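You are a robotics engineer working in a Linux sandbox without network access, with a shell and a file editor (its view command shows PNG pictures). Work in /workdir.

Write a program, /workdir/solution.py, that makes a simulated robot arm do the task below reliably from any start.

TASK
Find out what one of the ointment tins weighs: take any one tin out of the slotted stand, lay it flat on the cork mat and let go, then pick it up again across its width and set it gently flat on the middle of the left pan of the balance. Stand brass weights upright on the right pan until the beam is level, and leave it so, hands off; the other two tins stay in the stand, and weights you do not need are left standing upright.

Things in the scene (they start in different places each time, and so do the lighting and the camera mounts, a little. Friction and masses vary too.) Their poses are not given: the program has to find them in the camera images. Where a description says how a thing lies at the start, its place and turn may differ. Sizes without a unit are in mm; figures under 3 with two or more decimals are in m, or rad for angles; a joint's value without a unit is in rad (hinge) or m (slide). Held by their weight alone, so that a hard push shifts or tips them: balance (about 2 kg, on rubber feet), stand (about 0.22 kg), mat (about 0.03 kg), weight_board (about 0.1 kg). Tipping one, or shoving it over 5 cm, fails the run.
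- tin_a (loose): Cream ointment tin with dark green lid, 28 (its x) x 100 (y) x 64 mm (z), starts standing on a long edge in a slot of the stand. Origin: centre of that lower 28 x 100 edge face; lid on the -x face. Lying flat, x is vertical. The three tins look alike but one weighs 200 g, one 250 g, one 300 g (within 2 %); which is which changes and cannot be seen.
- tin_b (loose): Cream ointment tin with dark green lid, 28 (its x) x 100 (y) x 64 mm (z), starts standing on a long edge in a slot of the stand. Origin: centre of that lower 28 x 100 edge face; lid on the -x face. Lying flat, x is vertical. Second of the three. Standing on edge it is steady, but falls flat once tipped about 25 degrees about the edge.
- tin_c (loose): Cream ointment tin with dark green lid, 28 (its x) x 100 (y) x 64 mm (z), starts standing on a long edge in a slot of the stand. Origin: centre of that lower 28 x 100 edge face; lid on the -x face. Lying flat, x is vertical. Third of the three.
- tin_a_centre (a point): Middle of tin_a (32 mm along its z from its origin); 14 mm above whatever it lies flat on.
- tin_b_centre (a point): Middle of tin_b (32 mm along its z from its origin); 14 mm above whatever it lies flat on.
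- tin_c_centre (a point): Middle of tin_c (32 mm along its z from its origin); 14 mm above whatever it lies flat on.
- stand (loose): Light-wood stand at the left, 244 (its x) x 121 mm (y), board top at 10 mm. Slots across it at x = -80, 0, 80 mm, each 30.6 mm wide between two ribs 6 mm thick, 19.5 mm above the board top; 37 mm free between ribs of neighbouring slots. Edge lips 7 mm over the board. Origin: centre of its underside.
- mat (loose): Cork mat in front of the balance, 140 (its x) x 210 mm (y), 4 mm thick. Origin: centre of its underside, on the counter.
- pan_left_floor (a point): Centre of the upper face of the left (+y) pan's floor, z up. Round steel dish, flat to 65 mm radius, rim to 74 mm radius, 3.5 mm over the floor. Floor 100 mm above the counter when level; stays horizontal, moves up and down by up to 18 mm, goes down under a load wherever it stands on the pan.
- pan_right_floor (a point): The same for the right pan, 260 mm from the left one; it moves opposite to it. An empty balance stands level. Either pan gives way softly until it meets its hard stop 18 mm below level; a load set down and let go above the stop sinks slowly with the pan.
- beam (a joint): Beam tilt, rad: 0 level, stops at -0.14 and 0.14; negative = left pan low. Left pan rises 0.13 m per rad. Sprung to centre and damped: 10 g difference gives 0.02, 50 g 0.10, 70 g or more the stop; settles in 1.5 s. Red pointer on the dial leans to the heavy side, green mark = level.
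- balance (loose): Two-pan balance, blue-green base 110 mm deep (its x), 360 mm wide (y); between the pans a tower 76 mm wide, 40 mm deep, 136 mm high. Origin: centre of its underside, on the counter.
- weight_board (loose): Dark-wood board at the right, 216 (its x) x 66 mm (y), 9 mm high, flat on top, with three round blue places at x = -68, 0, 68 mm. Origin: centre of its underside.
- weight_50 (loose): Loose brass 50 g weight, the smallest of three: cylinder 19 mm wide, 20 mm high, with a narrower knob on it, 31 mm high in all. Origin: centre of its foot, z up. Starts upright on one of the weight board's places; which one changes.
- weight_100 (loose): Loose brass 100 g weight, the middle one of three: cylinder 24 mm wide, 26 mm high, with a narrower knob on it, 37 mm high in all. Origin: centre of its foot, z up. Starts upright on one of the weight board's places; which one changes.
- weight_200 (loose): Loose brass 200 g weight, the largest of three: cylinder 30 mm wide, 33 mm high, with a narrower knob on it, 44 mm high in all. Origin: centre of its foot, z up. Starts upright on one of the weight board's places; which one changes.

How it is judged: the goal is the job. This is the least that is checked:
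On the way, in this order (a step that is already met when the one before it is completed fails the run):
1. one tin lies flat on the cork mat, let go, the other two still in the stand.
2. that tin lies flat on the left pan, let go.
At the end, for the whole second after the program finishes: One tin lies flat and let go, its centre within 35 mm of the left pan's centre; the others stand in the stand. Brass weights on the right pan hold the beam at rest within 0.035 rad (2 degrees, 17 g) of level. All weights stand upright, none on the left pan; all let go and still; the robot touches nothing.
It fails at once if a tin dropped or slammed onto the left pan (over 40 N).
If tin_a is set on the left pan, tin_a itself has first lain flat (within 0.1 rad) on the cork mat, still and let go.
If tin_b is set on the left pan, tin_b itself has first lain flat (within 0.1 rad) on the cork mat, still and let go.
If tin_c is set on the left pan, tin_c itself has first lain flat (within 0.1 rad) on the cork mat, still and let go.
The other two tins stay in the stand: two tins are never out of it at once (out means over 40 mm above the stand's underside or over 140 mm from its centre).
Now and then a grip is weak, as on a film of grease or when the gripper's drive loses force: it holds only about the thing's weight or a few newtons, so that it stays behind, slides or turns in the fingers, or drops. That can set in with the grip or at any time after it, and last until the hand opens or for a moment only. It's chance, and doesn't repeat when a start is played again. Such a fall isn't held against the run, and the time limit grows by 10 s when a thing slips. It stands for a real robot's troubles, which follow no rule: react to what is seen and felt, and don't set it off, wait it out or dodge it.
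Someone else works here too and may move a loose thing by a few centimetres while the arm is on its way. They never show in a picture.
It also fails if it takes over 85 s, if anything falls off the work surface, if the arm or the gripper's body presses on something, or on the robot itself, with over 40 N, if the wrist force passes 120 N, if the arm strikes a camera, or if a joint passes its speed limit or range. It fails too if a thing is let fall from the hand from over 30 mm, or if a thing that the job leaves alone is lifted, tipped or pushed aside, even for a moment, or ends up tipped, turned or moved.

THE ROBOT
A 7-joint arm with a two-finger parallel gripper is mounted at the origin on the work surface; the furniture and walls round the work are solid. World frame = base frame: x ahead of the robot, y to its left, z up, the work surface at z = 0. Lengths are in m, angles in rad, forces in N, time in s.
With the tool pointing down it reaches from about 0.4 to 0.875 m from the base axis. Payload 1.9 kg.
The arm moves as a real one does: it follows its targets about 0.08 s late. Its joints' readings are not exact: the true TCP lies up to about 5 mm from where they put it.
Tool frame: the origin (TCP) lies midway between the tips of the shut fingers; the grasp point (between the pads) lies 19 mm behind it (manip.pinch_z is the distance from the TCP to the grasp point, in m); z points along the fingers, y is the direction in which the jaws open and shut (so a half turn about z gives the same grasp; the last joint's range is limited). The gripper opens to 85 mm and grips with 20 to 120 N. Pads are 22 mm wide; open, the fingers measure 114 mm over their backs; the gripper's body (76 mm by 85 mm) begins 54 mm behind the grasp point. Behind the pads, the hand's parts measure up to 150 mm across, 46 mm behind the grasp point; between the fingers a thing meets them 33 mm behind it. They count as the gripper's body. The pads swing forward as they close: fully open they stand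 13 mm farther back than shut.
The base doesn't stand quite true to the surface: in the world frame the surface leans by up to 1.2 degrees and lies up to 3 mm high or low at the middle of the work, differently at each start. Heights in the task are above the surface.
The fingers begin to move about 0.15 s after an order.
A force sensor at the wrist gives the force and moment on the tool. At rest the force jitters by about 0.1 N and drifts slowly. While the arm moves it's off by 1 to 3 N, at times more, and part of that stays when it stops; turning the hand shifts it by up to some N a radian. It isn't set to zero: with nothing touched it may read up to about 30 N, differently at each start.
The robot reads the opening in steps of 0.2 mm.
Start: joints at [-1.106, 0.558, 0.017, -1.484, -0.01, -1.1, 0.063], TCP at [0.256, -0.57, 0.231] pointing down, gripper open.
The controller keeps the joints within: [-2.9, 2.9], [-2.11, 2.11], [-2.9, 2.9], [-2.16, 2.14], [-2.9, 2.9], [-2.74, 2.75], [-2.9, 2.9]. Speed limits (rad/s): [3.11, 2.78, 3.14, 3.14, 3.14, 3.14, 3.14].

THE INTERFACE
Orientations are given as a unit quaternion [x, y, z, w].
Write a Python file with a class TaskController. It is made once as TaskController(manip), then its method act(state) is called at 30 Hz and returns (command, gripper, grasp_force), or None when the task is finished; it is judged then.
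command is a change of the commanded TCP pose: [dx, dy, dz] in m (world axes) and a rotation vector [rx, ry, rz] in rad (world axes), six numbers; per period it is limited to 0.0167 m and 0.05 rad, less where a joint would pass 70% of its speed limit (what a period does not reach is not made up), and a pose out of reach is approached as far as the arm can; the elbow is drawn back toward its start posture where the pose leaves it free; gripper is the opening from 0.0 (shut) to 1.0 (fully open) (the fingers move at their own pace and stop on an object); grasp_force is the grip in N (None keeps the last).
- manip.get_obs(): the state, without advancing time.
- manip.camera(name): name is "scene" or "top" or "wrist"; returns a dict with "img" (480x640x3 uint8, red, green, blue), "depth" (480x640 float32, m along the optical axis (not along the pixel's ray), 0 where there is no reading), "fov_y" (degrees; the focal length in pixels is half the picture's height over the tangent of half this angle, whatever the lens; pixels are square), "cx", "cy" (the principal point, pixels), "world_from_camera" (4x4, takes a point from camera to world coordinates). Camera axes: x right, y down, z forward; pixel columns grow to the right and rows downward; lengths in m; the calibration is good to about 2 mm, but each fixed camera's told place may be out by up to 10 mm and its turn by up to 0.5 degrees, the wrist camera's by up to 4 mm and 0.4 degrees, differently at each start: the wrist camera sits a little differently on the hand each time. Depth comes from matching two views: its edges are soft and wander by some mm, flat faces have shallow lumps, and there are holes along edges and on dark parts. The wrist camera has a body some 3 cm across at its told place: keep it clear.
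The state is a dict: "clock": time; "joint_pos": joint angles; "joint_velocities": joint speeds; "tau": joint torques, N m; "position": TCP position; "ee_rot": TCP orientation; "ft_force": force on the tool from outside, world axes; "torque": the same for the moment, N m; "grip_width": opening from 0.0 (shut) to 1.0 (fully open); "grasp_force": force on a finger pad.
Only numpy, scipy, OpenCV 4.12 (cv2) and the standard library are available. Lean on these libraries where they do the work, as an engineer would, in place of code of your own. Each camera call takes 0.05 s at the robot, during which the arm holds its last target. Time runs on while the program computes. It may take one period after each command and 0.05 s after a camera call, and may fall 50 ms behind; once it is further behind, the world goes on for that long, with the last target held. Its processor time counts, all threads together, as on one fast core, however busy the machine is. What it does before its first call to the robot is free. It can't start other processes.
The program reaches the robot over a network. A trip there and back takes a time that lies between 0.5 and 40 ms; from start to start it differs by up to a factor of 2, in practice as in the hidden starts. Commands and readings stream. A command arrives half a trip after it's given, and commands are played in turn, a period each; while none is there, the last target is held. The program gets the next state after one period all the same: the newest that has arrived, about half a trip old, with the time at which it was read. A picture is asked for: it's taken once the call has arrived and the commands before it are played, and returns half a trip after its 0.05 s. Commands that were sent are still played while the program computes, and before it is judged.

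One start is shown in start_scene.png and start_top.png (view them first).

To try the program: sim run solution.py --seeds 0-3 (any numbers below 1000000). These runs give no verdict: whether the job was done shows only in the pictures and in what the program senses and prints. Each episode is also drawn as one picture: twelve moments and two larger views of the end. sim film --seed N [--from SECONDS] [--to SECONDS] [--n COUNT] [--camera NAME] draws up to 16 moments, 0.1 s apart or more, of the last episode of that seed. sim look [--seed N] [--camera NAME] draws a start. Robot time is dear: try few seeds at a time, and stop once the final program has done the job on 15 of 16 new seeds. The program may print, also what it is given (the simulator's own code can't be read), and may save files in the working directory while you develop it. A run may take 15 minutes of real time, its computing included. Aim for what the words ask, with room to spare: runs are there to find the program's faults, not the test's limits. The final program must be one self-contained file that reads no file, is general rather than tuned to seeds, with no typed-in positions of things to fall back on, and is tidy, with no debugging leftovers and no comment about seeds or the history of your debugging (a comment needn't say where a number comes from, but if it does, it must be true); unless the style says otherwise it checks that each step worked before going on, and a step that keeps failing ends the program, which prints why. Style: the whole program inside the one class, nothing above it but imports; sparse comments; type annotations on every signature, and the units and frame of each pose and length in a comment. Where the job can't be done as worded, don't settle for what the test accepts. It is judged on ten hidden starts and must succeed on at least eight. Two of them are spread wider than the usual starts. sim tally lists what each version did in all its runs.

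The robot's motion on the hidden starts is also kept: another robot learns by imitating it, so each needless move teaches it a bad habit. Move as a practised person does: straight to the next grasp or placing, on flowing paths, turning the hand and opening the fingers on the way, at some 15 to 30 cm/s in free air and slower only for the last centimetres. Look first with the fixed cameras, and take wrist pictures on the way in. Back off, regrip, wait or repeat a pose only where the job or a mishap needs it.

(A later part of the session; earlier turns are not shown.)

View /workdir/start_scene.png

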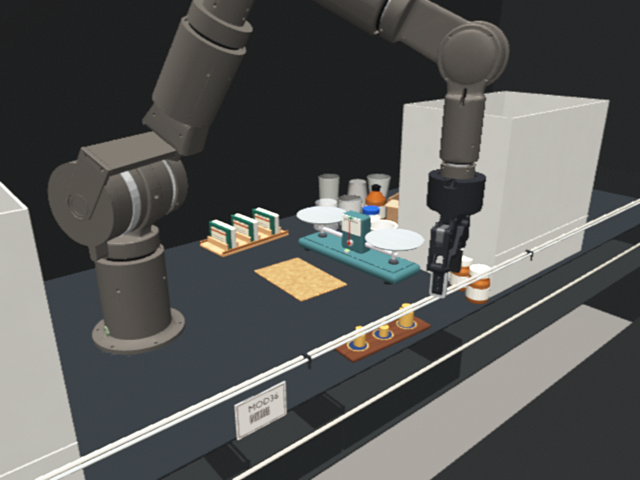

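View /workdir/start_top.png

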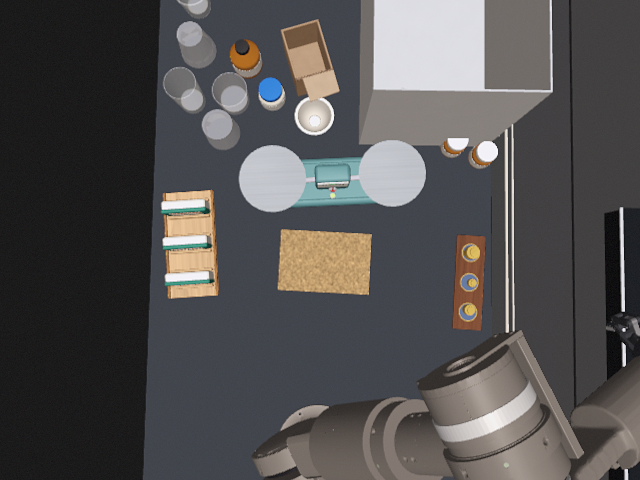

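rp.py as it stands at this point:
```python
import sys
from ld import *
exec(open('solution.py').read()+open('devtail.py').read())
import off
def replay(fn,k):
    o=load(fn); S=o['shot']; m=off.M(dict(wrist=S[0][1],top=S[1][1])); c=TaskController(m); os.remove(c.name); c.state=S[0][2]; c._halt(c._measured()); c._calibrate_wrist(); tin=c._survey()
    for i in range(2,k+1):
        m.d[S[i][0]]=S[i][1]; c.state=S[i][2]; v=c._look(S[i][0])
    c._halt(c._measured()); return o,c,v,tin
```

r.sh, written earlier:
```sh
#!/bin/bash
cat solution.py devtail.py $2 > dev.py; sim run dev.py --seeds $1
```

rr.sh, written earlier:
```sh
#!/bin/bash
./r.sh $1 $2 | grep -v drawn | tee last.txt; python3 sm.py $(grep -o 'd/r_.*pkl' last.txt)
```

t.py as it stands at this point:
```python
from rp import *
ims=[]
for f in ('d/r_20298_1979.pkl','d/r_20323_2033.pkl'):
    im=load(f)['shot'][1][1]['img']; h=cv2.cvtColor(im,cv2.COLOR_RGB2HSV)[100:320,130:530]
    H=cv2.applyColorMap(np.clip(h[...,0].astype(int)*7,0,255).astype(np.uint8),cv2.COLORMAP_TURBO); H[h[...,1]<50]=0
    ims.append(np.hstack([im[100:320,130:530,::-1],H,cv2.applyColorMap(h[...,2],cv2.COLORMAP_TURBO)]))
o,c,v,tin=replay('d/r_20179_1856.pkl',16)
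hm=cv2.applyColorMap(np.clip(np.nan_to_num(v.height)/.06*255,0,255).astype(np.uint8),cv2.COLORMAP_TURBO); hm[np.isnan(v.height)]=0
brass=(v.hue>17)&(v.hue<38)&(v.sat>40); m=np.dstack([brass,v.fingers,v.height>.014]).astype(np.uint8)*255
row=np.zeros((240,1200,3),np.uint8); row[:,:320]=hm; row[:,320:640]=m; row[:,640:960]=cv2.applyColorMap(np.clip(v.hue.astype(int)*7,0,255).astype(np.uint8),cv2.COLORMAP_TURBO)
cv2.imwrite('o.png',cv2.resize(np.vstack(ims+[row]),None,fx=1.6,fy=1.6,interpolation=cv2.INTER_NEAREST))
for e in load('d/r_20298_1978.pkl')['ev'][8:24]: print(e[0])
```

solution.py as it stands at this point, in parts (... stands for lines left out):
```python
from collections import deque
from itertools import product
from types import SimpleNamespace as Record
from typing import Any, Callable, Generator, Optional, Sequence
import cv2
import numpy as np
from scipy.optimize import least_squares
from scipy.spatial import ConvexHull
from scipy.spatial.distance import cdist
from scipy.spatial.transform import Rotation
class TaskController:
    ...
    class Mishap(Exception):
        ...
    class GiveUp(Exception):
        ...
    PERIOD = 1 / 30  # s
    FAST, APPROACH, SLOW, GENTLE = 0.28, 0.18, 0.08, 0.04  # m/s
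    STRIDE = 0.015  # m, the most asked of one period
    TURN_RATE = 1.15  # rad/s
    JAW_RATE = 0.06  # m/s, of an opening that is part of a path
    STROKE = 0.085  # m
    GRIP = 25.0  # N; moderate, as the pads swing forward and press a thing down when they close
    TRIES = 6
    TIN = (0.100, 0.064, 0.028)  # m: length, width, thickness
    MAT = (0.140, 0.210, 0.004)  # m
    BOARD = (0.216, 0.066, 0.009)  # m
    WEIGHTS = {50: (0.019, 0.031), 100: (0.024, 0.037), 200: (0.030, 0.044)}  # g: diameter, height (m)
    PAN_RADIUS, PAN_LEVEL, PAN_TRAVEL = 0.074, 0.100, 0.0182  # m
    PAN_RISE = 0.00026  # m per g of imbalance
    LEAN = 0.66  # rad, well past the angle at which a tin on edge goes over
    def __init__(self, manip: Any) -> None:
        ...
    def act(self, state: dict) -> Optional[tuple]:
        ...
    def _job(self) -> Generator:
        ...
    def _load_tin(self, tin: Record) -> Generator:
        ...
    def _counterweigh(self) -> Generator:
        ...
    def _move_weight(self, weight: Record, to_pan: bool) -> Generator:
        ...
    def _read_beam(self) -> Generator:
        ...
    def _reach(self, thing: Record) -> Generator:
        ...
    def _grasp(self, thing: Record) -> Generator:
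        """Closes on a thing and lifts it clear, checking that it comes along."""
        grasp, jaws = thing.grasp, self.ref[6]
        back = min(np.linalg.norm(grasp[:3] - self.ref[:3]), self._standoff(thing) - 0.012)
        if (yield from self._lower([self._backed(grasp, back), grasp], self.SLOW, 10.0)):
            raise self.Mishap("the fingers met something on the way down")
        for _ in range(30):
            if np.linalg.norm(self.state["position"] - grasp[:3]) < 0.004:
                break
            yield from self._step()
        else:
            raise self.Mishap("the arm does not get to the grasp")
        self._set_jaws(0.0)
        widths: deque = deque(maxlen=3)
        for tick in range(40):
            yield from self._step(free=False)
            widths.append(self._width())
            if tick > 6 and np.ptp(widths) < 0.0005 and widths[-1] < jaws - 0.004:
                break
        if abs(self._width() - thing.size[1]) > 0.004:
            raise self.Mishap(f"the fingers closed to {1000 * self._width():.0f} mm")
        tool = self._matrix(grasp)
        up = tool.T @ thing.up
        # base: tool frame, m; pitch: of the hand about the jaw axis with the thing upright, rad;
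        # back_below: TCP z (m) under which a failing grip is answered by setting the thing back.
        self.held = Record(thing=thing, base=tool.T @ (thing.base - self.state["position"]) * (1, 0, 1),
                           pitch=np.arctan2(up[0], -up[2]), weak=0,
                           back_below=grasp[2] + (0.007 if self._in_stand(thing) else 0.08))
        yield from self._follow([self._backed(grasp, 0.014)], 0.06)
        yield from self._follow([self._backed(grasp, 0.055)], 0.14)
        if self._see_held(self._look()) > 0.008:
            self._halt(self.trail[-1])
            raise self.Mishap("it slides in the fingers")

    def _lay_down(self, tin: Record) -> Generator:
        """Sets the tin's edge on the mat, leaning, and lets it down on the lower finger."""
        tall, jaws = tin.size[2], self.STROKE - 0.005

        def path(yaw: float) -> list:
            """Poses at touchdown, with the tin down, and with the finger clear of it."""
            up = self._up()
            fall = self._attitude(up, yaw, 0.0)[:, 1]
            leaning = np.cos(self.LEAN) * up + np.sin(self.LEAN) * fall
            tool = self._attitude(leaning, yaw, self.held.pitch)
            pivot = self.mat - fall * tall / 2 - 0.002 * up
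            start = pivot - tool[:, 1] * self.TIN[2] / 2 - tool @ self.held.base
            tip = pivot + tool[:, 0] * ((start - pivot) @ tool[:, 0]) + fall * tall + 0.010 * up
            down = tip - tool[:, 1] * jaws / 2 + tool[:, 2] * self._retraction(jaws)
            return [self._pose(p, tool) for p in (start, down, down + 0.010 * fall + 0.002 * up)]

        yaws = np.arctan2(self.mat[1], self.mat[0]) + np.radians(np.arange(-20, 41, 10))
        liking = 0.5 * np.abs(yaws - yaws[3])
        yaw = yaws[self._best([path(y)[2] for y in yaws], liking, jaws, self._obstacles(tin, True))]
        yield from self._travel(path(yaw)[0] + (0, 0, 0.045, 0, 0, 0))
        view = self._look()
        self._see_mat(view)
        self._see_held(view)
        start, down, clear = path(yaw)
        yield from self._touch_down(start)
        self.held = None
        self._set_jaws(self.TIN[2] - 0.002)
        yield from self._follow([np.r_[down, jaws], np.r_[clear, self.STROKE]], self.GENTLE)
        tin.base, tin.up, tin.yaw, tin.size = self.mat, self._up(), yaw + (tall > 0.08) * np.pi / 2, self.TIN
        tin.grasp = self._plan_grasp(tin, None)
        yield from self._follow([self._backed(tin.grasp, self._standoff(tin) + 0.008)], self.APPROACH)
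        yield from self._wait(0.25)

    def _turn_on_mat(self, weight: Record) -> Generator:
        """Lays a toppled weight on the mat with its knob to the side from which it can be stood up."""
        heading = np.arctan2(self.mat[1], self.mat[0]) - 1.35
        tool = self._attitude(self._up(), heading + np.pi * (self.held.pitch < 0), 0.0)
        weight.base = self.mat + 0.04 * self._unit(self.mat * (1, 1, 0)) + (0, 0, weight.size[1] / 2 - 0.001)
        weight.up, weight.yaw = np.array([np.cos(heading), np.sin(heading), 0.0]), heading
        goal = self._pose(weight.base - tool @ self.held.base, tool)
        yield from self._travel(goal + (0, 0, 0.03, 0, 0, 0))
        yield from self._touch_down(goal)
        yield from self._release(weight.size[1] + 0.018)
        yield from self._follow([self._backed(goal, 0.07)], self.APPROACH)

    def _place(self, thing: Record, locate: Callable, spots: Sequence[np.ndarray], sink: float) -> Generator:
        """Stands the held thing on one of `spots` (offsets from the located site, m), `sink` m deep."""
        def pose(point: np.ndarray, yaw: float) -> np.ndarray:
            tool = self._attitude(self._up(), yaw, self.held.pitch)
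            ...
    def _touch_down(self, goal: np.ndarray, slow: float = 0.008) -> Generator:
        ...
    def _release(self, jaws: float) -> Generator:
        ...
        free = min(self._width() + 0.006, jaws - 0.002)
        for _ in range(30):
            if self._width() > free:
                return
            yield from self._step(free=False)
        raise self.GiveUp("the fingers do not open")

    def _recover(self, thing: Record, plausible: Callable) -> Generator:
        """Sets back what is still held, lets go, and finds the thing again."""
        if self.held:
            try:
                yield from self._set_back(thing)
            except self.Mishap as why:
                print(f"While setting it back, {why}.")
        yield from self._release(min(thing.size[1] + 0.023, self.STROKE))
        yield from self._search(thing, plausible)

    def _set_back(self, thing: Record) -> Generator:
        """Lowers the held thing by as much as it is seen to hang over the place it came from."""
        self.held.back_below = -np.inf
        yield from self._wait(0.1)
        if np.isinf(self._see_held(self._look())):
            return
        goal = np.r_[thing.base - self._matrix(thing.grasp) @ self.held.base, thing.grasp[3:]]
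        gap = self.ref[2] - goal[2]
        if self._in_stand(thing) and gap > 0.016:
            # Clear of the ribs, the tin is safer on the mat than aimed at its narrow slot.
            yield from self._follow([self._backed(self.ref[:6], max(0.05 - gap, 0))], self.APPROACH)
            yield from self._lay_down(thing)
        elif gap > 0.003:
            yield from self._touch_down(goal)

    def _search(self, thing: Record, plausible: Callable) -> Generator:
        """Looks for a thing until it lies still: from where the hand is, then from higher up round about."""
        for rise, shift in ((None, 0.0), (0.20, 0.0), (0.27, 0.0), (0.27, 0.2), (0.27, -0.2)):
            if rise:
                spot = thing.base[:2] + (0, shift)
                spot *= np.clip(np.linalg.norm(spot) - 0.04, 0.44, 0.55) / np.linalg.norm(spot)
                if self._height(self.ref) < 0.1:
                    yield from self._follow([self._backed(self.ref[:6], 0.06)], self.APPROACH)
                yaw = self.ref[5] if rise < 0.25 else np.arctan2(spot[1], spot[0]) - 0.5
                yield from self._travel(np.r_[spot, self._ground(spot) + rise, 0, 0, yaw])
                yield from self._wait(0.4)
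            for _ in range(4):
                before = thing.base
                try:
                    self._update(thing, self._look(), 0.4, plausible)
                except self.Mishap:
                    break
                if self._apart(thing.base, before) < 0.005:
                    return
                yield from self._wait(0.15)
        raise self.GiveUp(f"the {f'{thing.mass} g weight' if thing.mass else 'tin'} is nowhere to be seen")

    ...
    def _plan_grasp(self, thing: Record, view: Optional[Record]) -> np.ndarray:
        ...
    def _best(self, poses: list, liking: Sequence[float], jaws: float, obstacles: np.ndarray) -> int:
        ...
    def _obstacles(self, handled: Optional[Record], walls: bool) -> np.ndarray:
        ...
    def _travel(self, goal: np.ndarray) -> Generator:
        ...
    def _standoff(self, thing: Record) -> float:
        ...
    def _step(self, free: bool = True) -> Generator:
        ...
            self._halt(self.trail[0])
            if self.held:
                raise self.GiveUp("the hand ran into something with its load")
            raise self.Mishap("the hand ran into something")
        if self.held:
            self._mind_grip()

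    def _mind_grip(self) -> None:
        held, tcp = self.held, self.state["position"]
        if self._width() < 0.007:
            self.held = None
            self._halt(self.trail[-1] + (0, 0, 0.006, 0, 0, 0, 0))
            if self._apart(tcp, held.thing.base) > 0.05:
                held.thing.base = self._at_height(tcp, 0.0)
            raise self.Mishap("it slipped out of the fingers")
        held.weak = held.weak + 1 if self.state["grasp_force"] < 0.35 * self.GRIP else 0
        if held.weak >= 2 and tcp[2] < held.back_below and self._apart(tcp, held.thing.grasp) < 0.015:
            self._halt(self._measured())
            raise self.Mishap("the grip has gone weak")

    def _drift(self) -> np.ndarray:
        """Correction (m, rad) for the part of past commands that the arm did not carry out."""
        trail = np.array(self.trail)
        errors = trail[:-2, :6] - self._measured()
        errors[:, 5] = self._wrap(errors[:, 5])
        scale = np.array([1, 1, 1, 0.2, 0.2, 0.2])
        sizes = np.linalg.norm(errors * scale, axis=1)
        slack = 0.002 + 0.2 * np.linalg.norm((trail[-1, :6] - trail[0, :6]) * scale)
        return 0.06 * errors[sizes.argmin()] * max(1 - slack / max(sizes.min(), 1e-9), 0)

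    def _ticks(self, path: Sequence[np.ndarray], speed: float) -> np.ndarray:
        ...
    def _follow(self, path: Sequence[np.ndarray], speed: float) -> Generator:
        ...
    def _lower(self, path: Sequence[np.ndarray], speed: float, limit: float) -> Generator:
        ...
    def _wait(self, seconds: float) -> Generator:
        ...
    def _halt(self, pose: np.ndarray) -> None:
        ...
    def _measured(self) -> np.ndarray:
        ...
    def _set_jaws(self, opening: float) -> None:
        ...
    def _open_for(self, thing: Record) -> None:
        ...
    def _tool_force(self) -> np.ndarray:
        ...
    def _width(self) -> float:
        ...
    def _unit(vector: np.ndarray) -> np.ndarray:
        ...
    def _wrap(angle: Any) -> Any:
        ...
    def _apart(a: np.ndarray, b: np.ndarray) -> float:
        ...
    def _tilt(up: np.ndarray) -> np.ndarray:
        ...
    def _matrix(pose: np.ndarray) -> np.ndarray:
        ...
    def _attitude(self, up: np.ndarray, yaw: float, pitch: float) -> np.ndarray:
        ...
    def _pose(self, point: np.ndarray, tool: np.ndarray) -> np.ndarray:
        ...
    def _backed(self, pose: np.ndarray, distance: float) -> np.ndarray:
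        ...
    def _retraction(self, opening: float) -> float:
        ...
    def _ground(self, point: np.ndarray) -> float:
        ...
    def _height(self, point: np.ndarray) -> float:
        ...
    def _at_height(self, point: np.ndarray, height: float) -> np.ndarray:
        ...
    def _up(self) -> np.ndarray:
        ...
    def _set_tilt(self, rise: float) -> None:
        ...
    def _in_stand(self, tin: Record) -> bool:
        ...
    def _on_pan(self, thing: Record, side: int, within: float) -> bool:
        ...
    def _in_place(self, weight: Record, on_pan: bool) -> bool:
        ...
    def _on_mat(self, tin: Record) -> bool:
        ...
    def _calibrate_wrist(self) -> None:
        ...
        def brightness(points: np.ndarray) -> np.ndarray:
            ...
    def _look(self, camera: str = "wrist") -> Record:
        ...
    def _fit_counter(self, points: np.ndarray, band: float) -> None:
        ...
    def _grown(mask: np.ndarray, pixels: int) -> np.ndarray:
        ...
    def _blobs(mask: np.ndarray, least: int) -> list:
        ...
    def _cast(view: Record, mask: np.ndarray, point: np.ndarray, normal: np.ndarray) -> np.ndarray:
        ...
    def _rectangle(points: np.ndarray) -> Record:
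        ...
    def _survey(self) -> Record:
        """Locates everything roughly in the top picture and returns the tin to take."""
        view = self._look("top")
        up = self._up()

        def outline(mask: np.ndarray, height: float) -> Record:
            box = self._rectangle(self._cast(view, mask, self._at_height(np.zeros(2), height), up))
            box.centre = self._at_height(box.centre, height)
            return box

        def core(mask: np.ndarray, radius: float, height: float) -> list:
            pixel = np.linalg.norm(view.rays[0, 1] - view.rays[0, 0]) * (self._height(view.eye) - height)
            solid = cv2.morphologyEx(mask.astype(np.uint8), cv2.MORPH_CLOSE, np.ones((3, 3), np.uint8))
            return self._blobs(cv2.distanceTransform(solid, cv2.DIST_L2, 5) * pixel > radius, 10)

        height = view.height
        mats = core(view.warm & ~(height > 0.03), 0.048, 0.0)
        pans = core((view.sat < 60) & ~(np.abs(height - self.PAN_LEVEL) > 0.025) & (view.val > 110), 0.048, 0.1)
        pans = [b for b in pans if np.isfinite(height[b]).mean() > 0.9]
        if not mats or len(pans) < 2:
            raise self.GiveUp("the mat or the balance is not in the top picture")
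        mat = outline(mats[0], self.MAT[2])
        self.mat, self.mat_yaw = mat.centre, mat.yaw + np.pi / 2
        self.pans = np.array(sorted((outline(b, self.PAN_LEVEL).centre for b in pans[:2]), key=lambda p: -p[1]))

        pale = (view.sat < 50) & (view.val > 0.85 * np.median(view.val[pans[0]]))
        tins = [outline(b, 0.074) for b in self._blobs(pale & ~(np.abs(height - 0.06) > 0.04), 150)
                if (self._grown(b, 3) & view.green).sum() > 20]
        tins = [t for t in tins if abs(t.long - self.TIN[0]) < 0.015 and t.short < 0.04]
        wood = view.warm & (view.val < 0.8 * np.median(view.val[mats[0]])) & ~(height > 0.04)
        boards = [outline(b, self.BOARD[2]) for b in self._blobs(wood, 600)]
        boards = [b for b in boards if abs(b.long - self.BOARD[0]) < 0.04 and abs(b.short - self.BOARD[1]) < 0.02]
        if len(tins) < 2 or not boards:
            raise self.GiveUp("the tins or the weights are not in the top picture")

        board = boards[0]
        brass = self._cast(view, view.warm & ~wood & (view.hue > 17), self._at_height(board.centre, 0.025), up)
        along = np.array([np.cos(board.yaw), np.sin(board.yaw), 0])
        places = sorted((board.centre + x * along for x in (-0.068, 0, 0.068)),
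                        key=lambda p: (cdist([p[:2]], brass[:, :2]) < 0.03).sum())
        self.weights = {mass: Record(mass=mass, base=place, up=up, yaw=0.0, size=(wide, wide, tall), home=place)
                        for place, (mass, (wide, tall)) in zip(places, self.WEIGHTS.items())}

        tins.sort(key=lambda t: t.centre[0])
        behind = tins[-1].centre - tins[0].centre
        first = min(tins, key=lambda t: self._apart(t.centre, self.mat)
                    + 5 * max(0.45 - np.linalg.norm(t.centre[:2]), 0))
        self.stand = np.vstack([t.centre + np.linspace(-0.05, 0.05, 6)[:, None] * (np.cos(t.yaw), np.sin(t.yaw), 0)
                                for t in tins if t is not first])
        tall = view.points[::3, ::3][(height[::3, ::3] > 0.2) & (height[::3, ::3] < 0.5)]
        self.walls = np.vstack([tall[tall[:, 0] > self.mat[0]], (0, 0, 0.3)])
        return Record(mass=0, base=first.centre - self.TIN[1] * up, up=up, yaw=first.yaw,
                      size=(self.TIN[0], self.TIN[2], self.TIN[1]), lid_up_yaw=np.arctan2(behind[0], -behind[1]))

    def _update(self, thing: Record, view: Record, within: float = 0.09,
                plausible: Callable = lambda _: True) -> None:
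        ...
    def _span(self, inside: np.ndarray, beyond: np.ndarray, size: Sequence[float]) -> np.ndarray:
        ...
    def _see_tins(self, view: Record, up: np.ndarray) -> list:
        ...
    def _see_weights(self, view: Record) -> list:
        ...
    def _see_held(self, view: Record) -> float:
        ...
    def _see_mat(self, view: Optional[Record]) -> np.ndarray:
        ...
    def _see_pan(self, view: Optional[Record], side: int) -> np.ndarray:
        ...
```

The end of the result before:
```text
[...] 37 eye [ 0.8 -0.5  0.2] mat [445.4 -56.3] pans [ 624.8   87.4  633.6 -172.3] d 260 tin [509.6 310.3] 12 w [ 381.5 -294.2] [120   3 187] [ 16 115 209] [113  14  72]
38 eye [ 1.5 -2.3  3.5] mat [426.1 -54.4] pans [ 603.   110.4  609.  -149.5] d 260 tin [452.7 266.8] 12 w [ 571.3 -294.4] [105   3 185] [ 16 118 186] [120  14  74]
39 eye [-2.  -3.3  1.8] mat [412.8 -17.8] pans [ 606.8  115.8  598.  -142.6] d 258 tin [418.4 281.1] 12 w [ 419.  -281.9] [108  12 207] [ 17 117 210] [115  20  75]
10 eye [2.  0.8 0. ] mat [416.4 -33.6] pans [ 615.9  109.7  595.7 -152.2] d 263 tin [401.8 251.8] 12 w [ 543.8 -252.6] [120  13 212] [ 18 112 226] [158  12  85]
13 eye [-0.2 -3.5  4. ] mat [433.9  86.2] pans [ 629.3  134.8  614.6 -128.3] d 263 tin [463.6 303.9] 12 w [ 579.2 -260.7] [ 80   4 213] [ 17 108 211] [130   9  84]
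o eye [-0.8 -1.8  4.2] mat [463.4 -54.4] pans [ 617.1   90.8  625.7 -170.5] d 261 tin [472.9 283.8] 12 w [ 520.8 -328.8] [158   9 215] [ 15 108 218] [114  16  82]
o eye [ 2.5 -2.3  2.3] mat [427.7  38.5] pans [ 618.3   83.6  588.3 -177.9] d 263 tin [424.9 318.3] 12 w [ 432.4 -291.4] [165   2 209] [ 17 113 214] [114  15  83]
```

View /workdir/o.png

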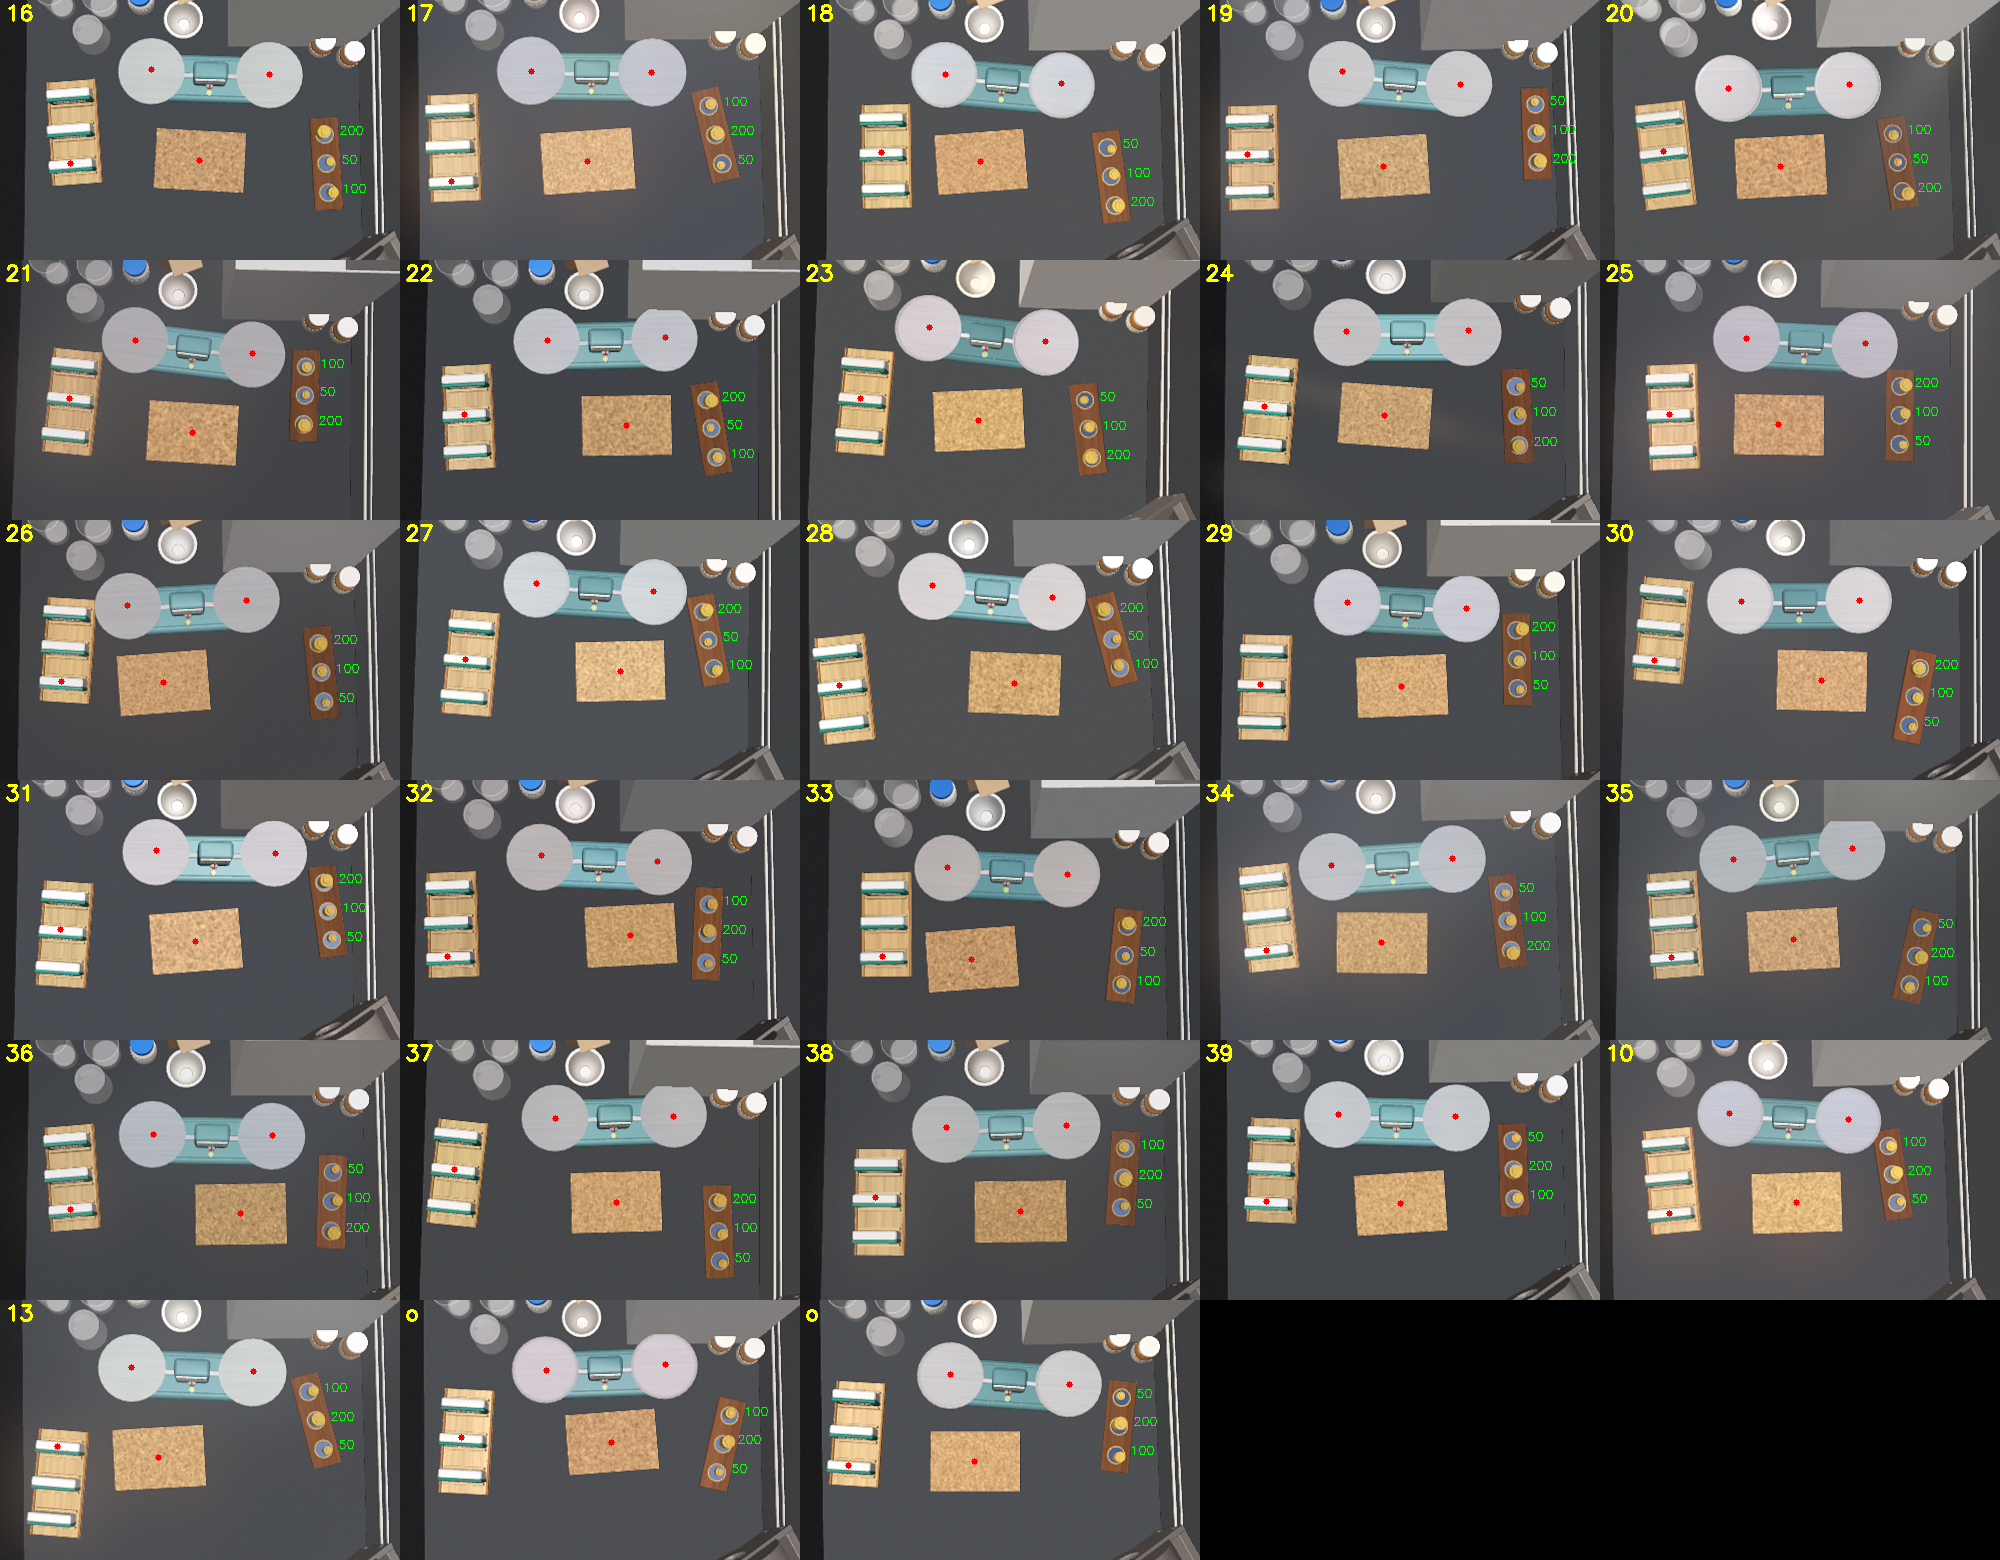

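```bash
cd /workdir; cat > t.py <<'E'
from rp import *
log,p=pickle.load(open('d/ex.pkl','rb'))
m=off.M(dict(wrist=p['w0'],top=p['top'])); c=TaskController(m); os.remove(c.name); c.state=p['w0']['st']; c._halt(c._measured()); c._calibrate_wrist()
ims=[]
for k in ('mat','mat2','board2'):
    s=p[k]; w=s['st']['grip_width']*.085; f=240/np.tan(np.radians(s['fov_y'])/2)
    im=cv2.resize(s['img'][280:440,200:620,::-1],None,fx=4,fy=4,interpolation=cv2.INTER_NEAREST)
    for sd in (-1,1):
        for b in (0,.0375):
            for y in (0.0015,.0075):
                q=c.mount[:3]@np.r_[np.array([.011,sd*(w/2+y),-c._retraction(w)-b])-c.eye_shift,1]
                cv2.circle(im,(int((q[0]/q[2]*f+s['cx']-199.5)*4),int((q[1]/q[2]*f+s['cy']-279.5)*4)),3,(0,0,255),-1)
    ims.append(im)
cv2.imwrite('o.png',np.vstack(ims))
E
python3 t.py
```

View /workdir/o.png

```text
d/r_20631_2379.pkl
```

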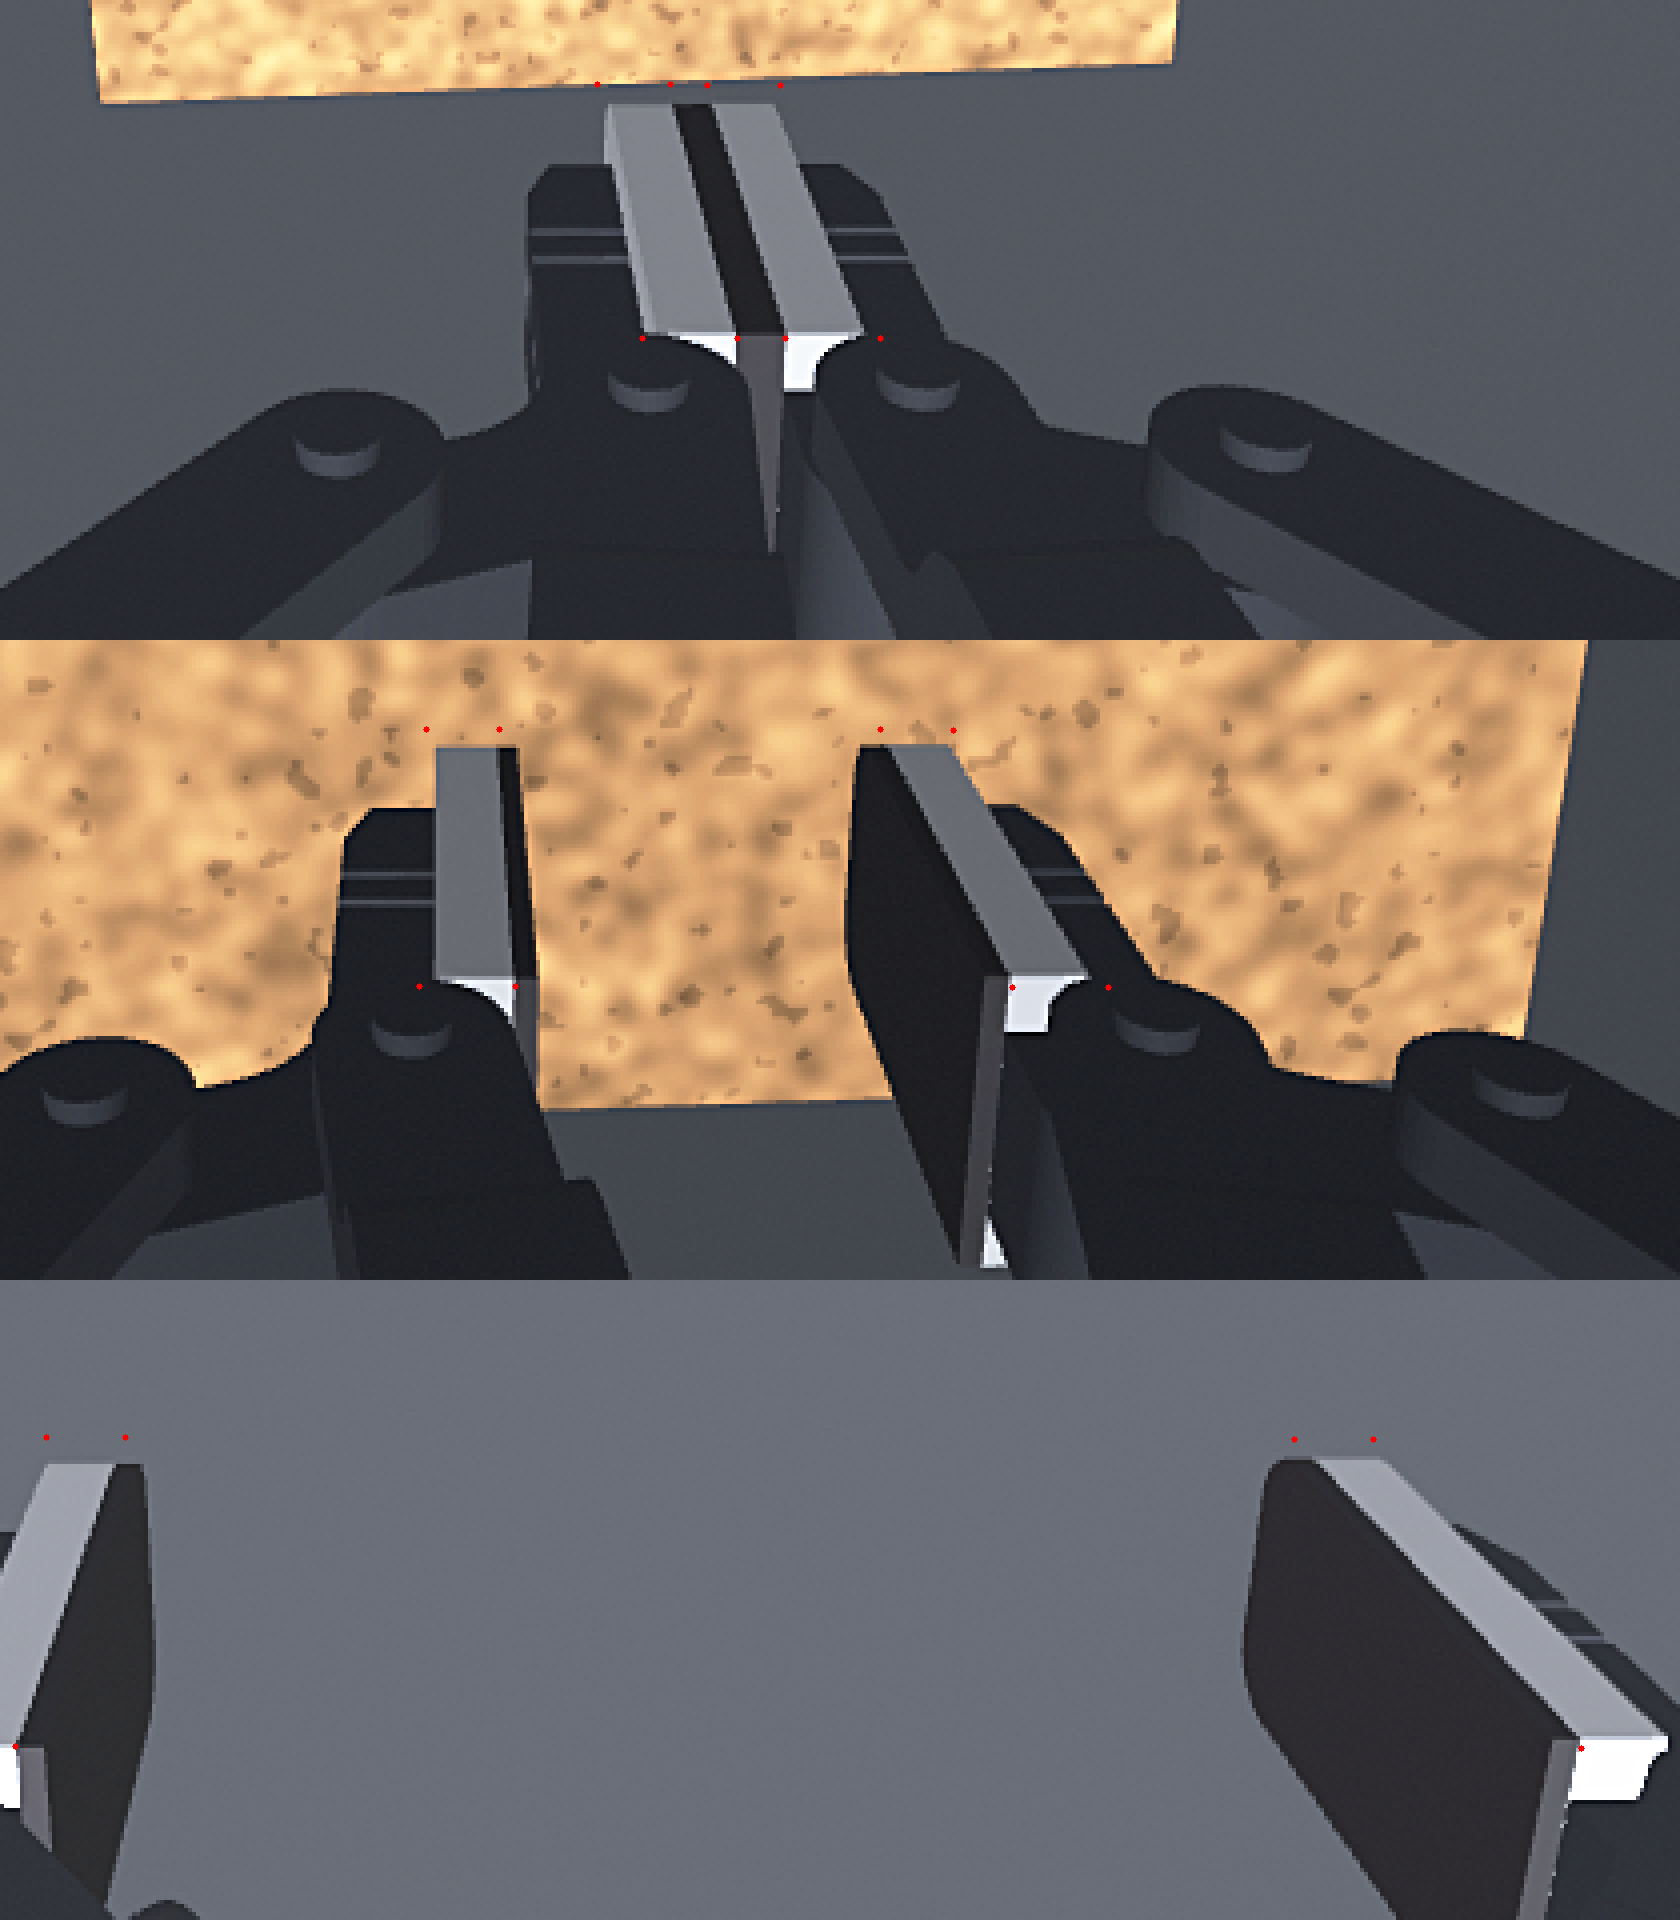

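```bash
cd /workdir; python3 - <<'E'
exec(open('ed.py').read())
rep('''key=lambda t: self._apart(t.centre, self.mat)
                    + 5 * max(0.45 - np.linalg.norm(t.centre[:2]), 0))''','''key=lambda t: t.centre[0] + 10 * max(0.44 - np.linalg.norm(t.centre[:2]), 0))''')
block("    def _lay_down","    def _turn_on_mat",'''    def _lay_down(self, tin: Record) -> Generator:
        """Sets the tin's edge on the mat, leaning, and lets it down on the lower finger."""
        tall, jaws = tin.size[2], self.STROKE - 0.005

        def path(yaw: float, shift: np.ndarray) -> list:
            """Poses at touchdown, with the tin down `shift` from the mat's middle, and with the finger clear."""
            up = self._up()
            fall = self._attitude(up, yaw, 0.0)[:, 1]
            leaning = np.cos(self.LEAN) * up + np.sin(self.LEAN) * fall
            tool = self._attitude(leaning, yaw, self.held.pitch)
            pivot = self.mat + shift - fall * tall / 2 - 0.002 * up
            start = pivot - tool[:, 1] * self.TIN[2] / 2 - tool @ self.held.base
            tip = pivot + tool[:, 0] * ((start - pivot) @ tool[:, 0]) + fall * tall + 0.010 * up
            down = tip - tool[:, 1] * jaws / 2 + tool[:, 2] * self._retraction(jaws)
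            return [self._pose(p, tool) for p in (start, down, down + 0.010 * fall + 0.002 * up)]

        def choose() -> tuple:
            lengthwise = self._attitude(self._up(), self.mat_yaw, 0.0)[:, 1]
            handy = np.arctan2(self.mat[1], self.mat[0]) + 0.17
            options = list(product(handy + 0.17 * np.arange(-3, 4), np.outer((0, 0.03, -0.03), lengthwise)))
            liking = [0.5 * abs(yaw - handy) + 3 * np.linalg.norm(shift) for yaw, shift in options]
            obstacles = self._obstacles(tin, True)
            # Only the top camera has placed the weights so far, so allow for their being nearer.
            obstacles = np.vstack([obstacles, obstacles + (0, 0.02, 0)])
            return options[self._best([path(*option)[2] for option in options], liking, jaws, obstacles)]

        expected, (yaw, shift) = self.mat, choose()
        yield from self._travel(path(yaw, shift)[0] + (0, 0, 0.045, 0, 0, 0))
        view = self._look()
        self._see_held(view)
        if self._apart(self._see_mat(view), expected) > 0.022:
            yaw, shift = choose()
        start, down, clear = path(yaw, shift)
        yield from self._touch_down(start)
        self.held = None
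        self._set_jaws(self.TIN[2] - 0.002)
        yield from self._follow([np.r_[down, jaws], np.r_[clear, self.STROKE]], self.GENTLE)
        tin.base, tin.up, tin.size = self.mat + shift, self._up(), self.TIN
        tin.yaw = yaw + (tall == self.TIN[0]) * np.pi / 2
        tin.grasp = self._plan_grasp(tin, None)
        yield from self._follow([self._backed(tin.grasp, self._standoff(tin) + 0.008)], self.APPROACH)
        yield from self._wait(0.25)

''')
block("    def _recover","    def _search",'''    def _recover(self, thing: Record, plausible: Callable) -> Generator:
        """Sets back what is still held, lets go, and finds the thing again."""
        if self.held:
            try:
                yield from self._set_back(thing)
            except self.Mishap as why:
                print(f"While setting it back: {why}.")
        yield from self._release(min(thing.size[1] + 0.023, self.STROKE))
        yield from self._search(thing, plausible)

    def _set_back(self, thing: Record) -> Generator:
        """If the fingers still have the thing, lowers it onto the place it came from."""
        held, self.held = self.held, None
        for tick in range(20):
            yield from self._step(free=False)
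            if self._width() < 0.007 or (tick > 2 and self.state["grasp_force"] > 1):
                break
        held.width, held.back_below, self.held = self._width(), -np.inf, held
        if held.width < (0.007 if thing.mass else thing.size[1] - 0.004) or np.isinf(self._see_held(self._look())):
            if self._apart(self.ref, thing.base) > 0.05:
                thing.base = self._at_height(self.ref, 0.0)
            return
        goal = np.r_[thing.base - self._matrix(thing.grasp) @ held.base, thing.grasp[3:]]
        gap = self.ref[2] - goal[2]
        if self._in_stand(thing) and gap > 0.016:
            # Clear of the ribs, the tin is safer on the mat than aimed at its narrow slot.
            yield from self._follow([self._backed(self.ref[:6], max(0.05 - gap, 0))], self.APPROACH)
            yield from self._lay_down(thing)
        elif gap > 0.003:
            if self._apart(self.ref, goal) > 0.03:
                yield from self._travel(self._backed(goal, 0.055))
            yield from self._touch_down(goal)

''')
block("    def _mind_grip","    def _drift",'''    def _mind_grip(self) -> None:
        held, tcp = self.held, self.state["position"]
        if self._width() < held.width - 0.003:
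            # The fingers are shutting over the thing, so the hand must not go on down.
            self._halt(np.r_[self.trail[-1][:2], max(self.trail[-1][2], tcp[2] + 0.004), self.trail[-1][3:6]])
            raise self.Mishap("it slips out of the fingers")
        held.weak = held.weak + 1 if self.state["grasp_force"] < 0.6 * self.GRIP else 0
        if held.weak >= 2 and tcp[2] < held.back_below and self._apart(tcp, held.thing.grasp) < 0.015:
            self._halt(self._measured())
            raise self.Mishap("the grip has gone weak")

''')
rep("pitch=np.arctan2(up[0], -up[2]), weak=0,","pitch=np.arctan2(up[0], -up[2]), width=self._width(), weak=0,")
save()
E
cat > t.py <<'E'
from rp import *
o,c,v,tin=replay('d/r_20179_1856.pkl',16)
print([(w.mass,(w.base*1e3).round().tolist(),round(w.up[2]),w.whole) for w in c._see_weights(v)])
E
python3 t.py | tail -1; ./rr.sh 10,13,21,27,29,32,36,37
```

```text
[(100, [452.0, -307.0, 10.0], 1, np.False_), (50, [577.0, -268.0, 9.0], 1, np.False_)]
seed 10: ran (24.94 s)
  peaks (forces smoothed over 0.04 s; joint_speed as a share of its limit): {'wrist_N': 24.22, 'joint_speed': 0.47}
  printed:
    d/r_20663_2424.pkl
    The beam is level: the tin weighs 200 g.
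seed 13: ran (33.42 s)
  peaks (forces smoothed over 0.04 s; joint_speed as a share of its limit): {'wrist_N': 22.47, 'joint_speed': 0.43}; upsets: ['balance was moved 32 mm at 8.2 s']
  printed:
    d/r_20662_2426.pkl
    Tin: the hand ran into something.
    Tin: the hand ran into something.
    100 g weight: it is not where it was expected.
    The beam is level: the tin weighs 300 g.
seed 21: ran (32.15 s)
  peaks (forces smoothed over 0.04 s; joint_speed as a share of its limit): {'wrist_N': 19.9, 'joint_speed': 0.5}
  printed:
    d/r_20662_2428.pkl
    The beam is level: the tin weighs 300 g.
seed 27: ran (32.52 s)
  peaks (forces smoothed over 0.04 s; joint_speed as a share of its limit): {'wrist_N': 25.36, 'joint_speed': 0.46}; upsets: ['balance was moved 32 mm at 6.9 s']
  printed:
    d/r_20662_2430.pkl
    The beam is level: the tin weighs 300 g.
seed 29: ran (24.71 s)
  peaks (forces smoothed over 0.04 s; joint_speed as a share of its limit): {'wrist_N': 21.18, 'joint_speed': 0.47}
  printed:
    d/r_20688_2459.pkl
    The beam is level: the tin weighs 200 g.
seed 32: ran (26.08 s)
  peaks (forces smoothed over 0.04 s; joint_speed as a share of its limit): {'wrist_N': 21.58, 'joint_speed': 0.5}
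  printed:
    d/r_20694_2467.pkl
    The beam is level: the tin weighs 200 g.
seed 36: ran (32.47 s)
  peaks (forces smoothed over 0.04 s; joint_speed as a share of its limit): {'wrist_N': 20.79, 'joint_speed': 0.47}
  printed:
    d/r_20695_2470.pkl
    The beam is level: the tin weighs 300 g.
seed 37: ran (32.55 s)
  peaks (forces smoothed over 0.04 s; joint_speed as a share of its limit): {'wrist_N': 15.78, 'joint_speed': 0.45}
  printed:
    d/r_20698_2483.pkl
    The beam is level: the tin weighs 300 g.
8 run
d/r_20663_2424.pkl T 23.5 weak [] slide 0.9 pan ['99.02'] tin off 0.7 q3 0.62 q4 -2.14 q7 1.43 cpu 48 shots 16
d/r_20662_2426.pkl T 32.0 weak [] slide 1.5 pan ['99.32'] tin off 0.7 q3 0.41 q4 -2.14 q7 1.72 cpu 47 shots 27
d/r_20662_2428.pkl T 30.7 weak [] slide 0.7 pan ['100.35'] tin off 0.9 q3 0.55 q4 -2.14 q7 1.49 cpu 52 shots 22
d/r_20662_2430.pkl T 31.1 weak [] slide 1.4 pan ['99.66'] tin off 0.6 q3 0.50 q4 -2.14 q7 1.41 cpu 48 shots 22
d/r_20688_2459.pkl T 23.3 weak [] slide 1.1 pan ['99.98'] tin off 0.6 q3 0.61 q4 -2.14 q7 1.42 cpu 45 shots 16
d/r_20694_2467.pkl T 24.7 weak [] slide 0.7 pan ['100.91'] tin off 1.2 q3 0.70 q4 -2.14 q7 1.40 cpu 48 shots 16
d/r_20695_2470.pkl T 31.1 weak [] slide 1.2 pan ['100.61'] tin off 0.9 q3 0.59 q4 -2.14 q7 1.34 cpu 36 shots 22
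d/r_20698_2483.pkl T 31.1 weak [] slide 1.2 pan ['98.06'] tin off 1.6 q3 0.36 q4 -2.14 q7 1.34 cpu 48 shots 22
```

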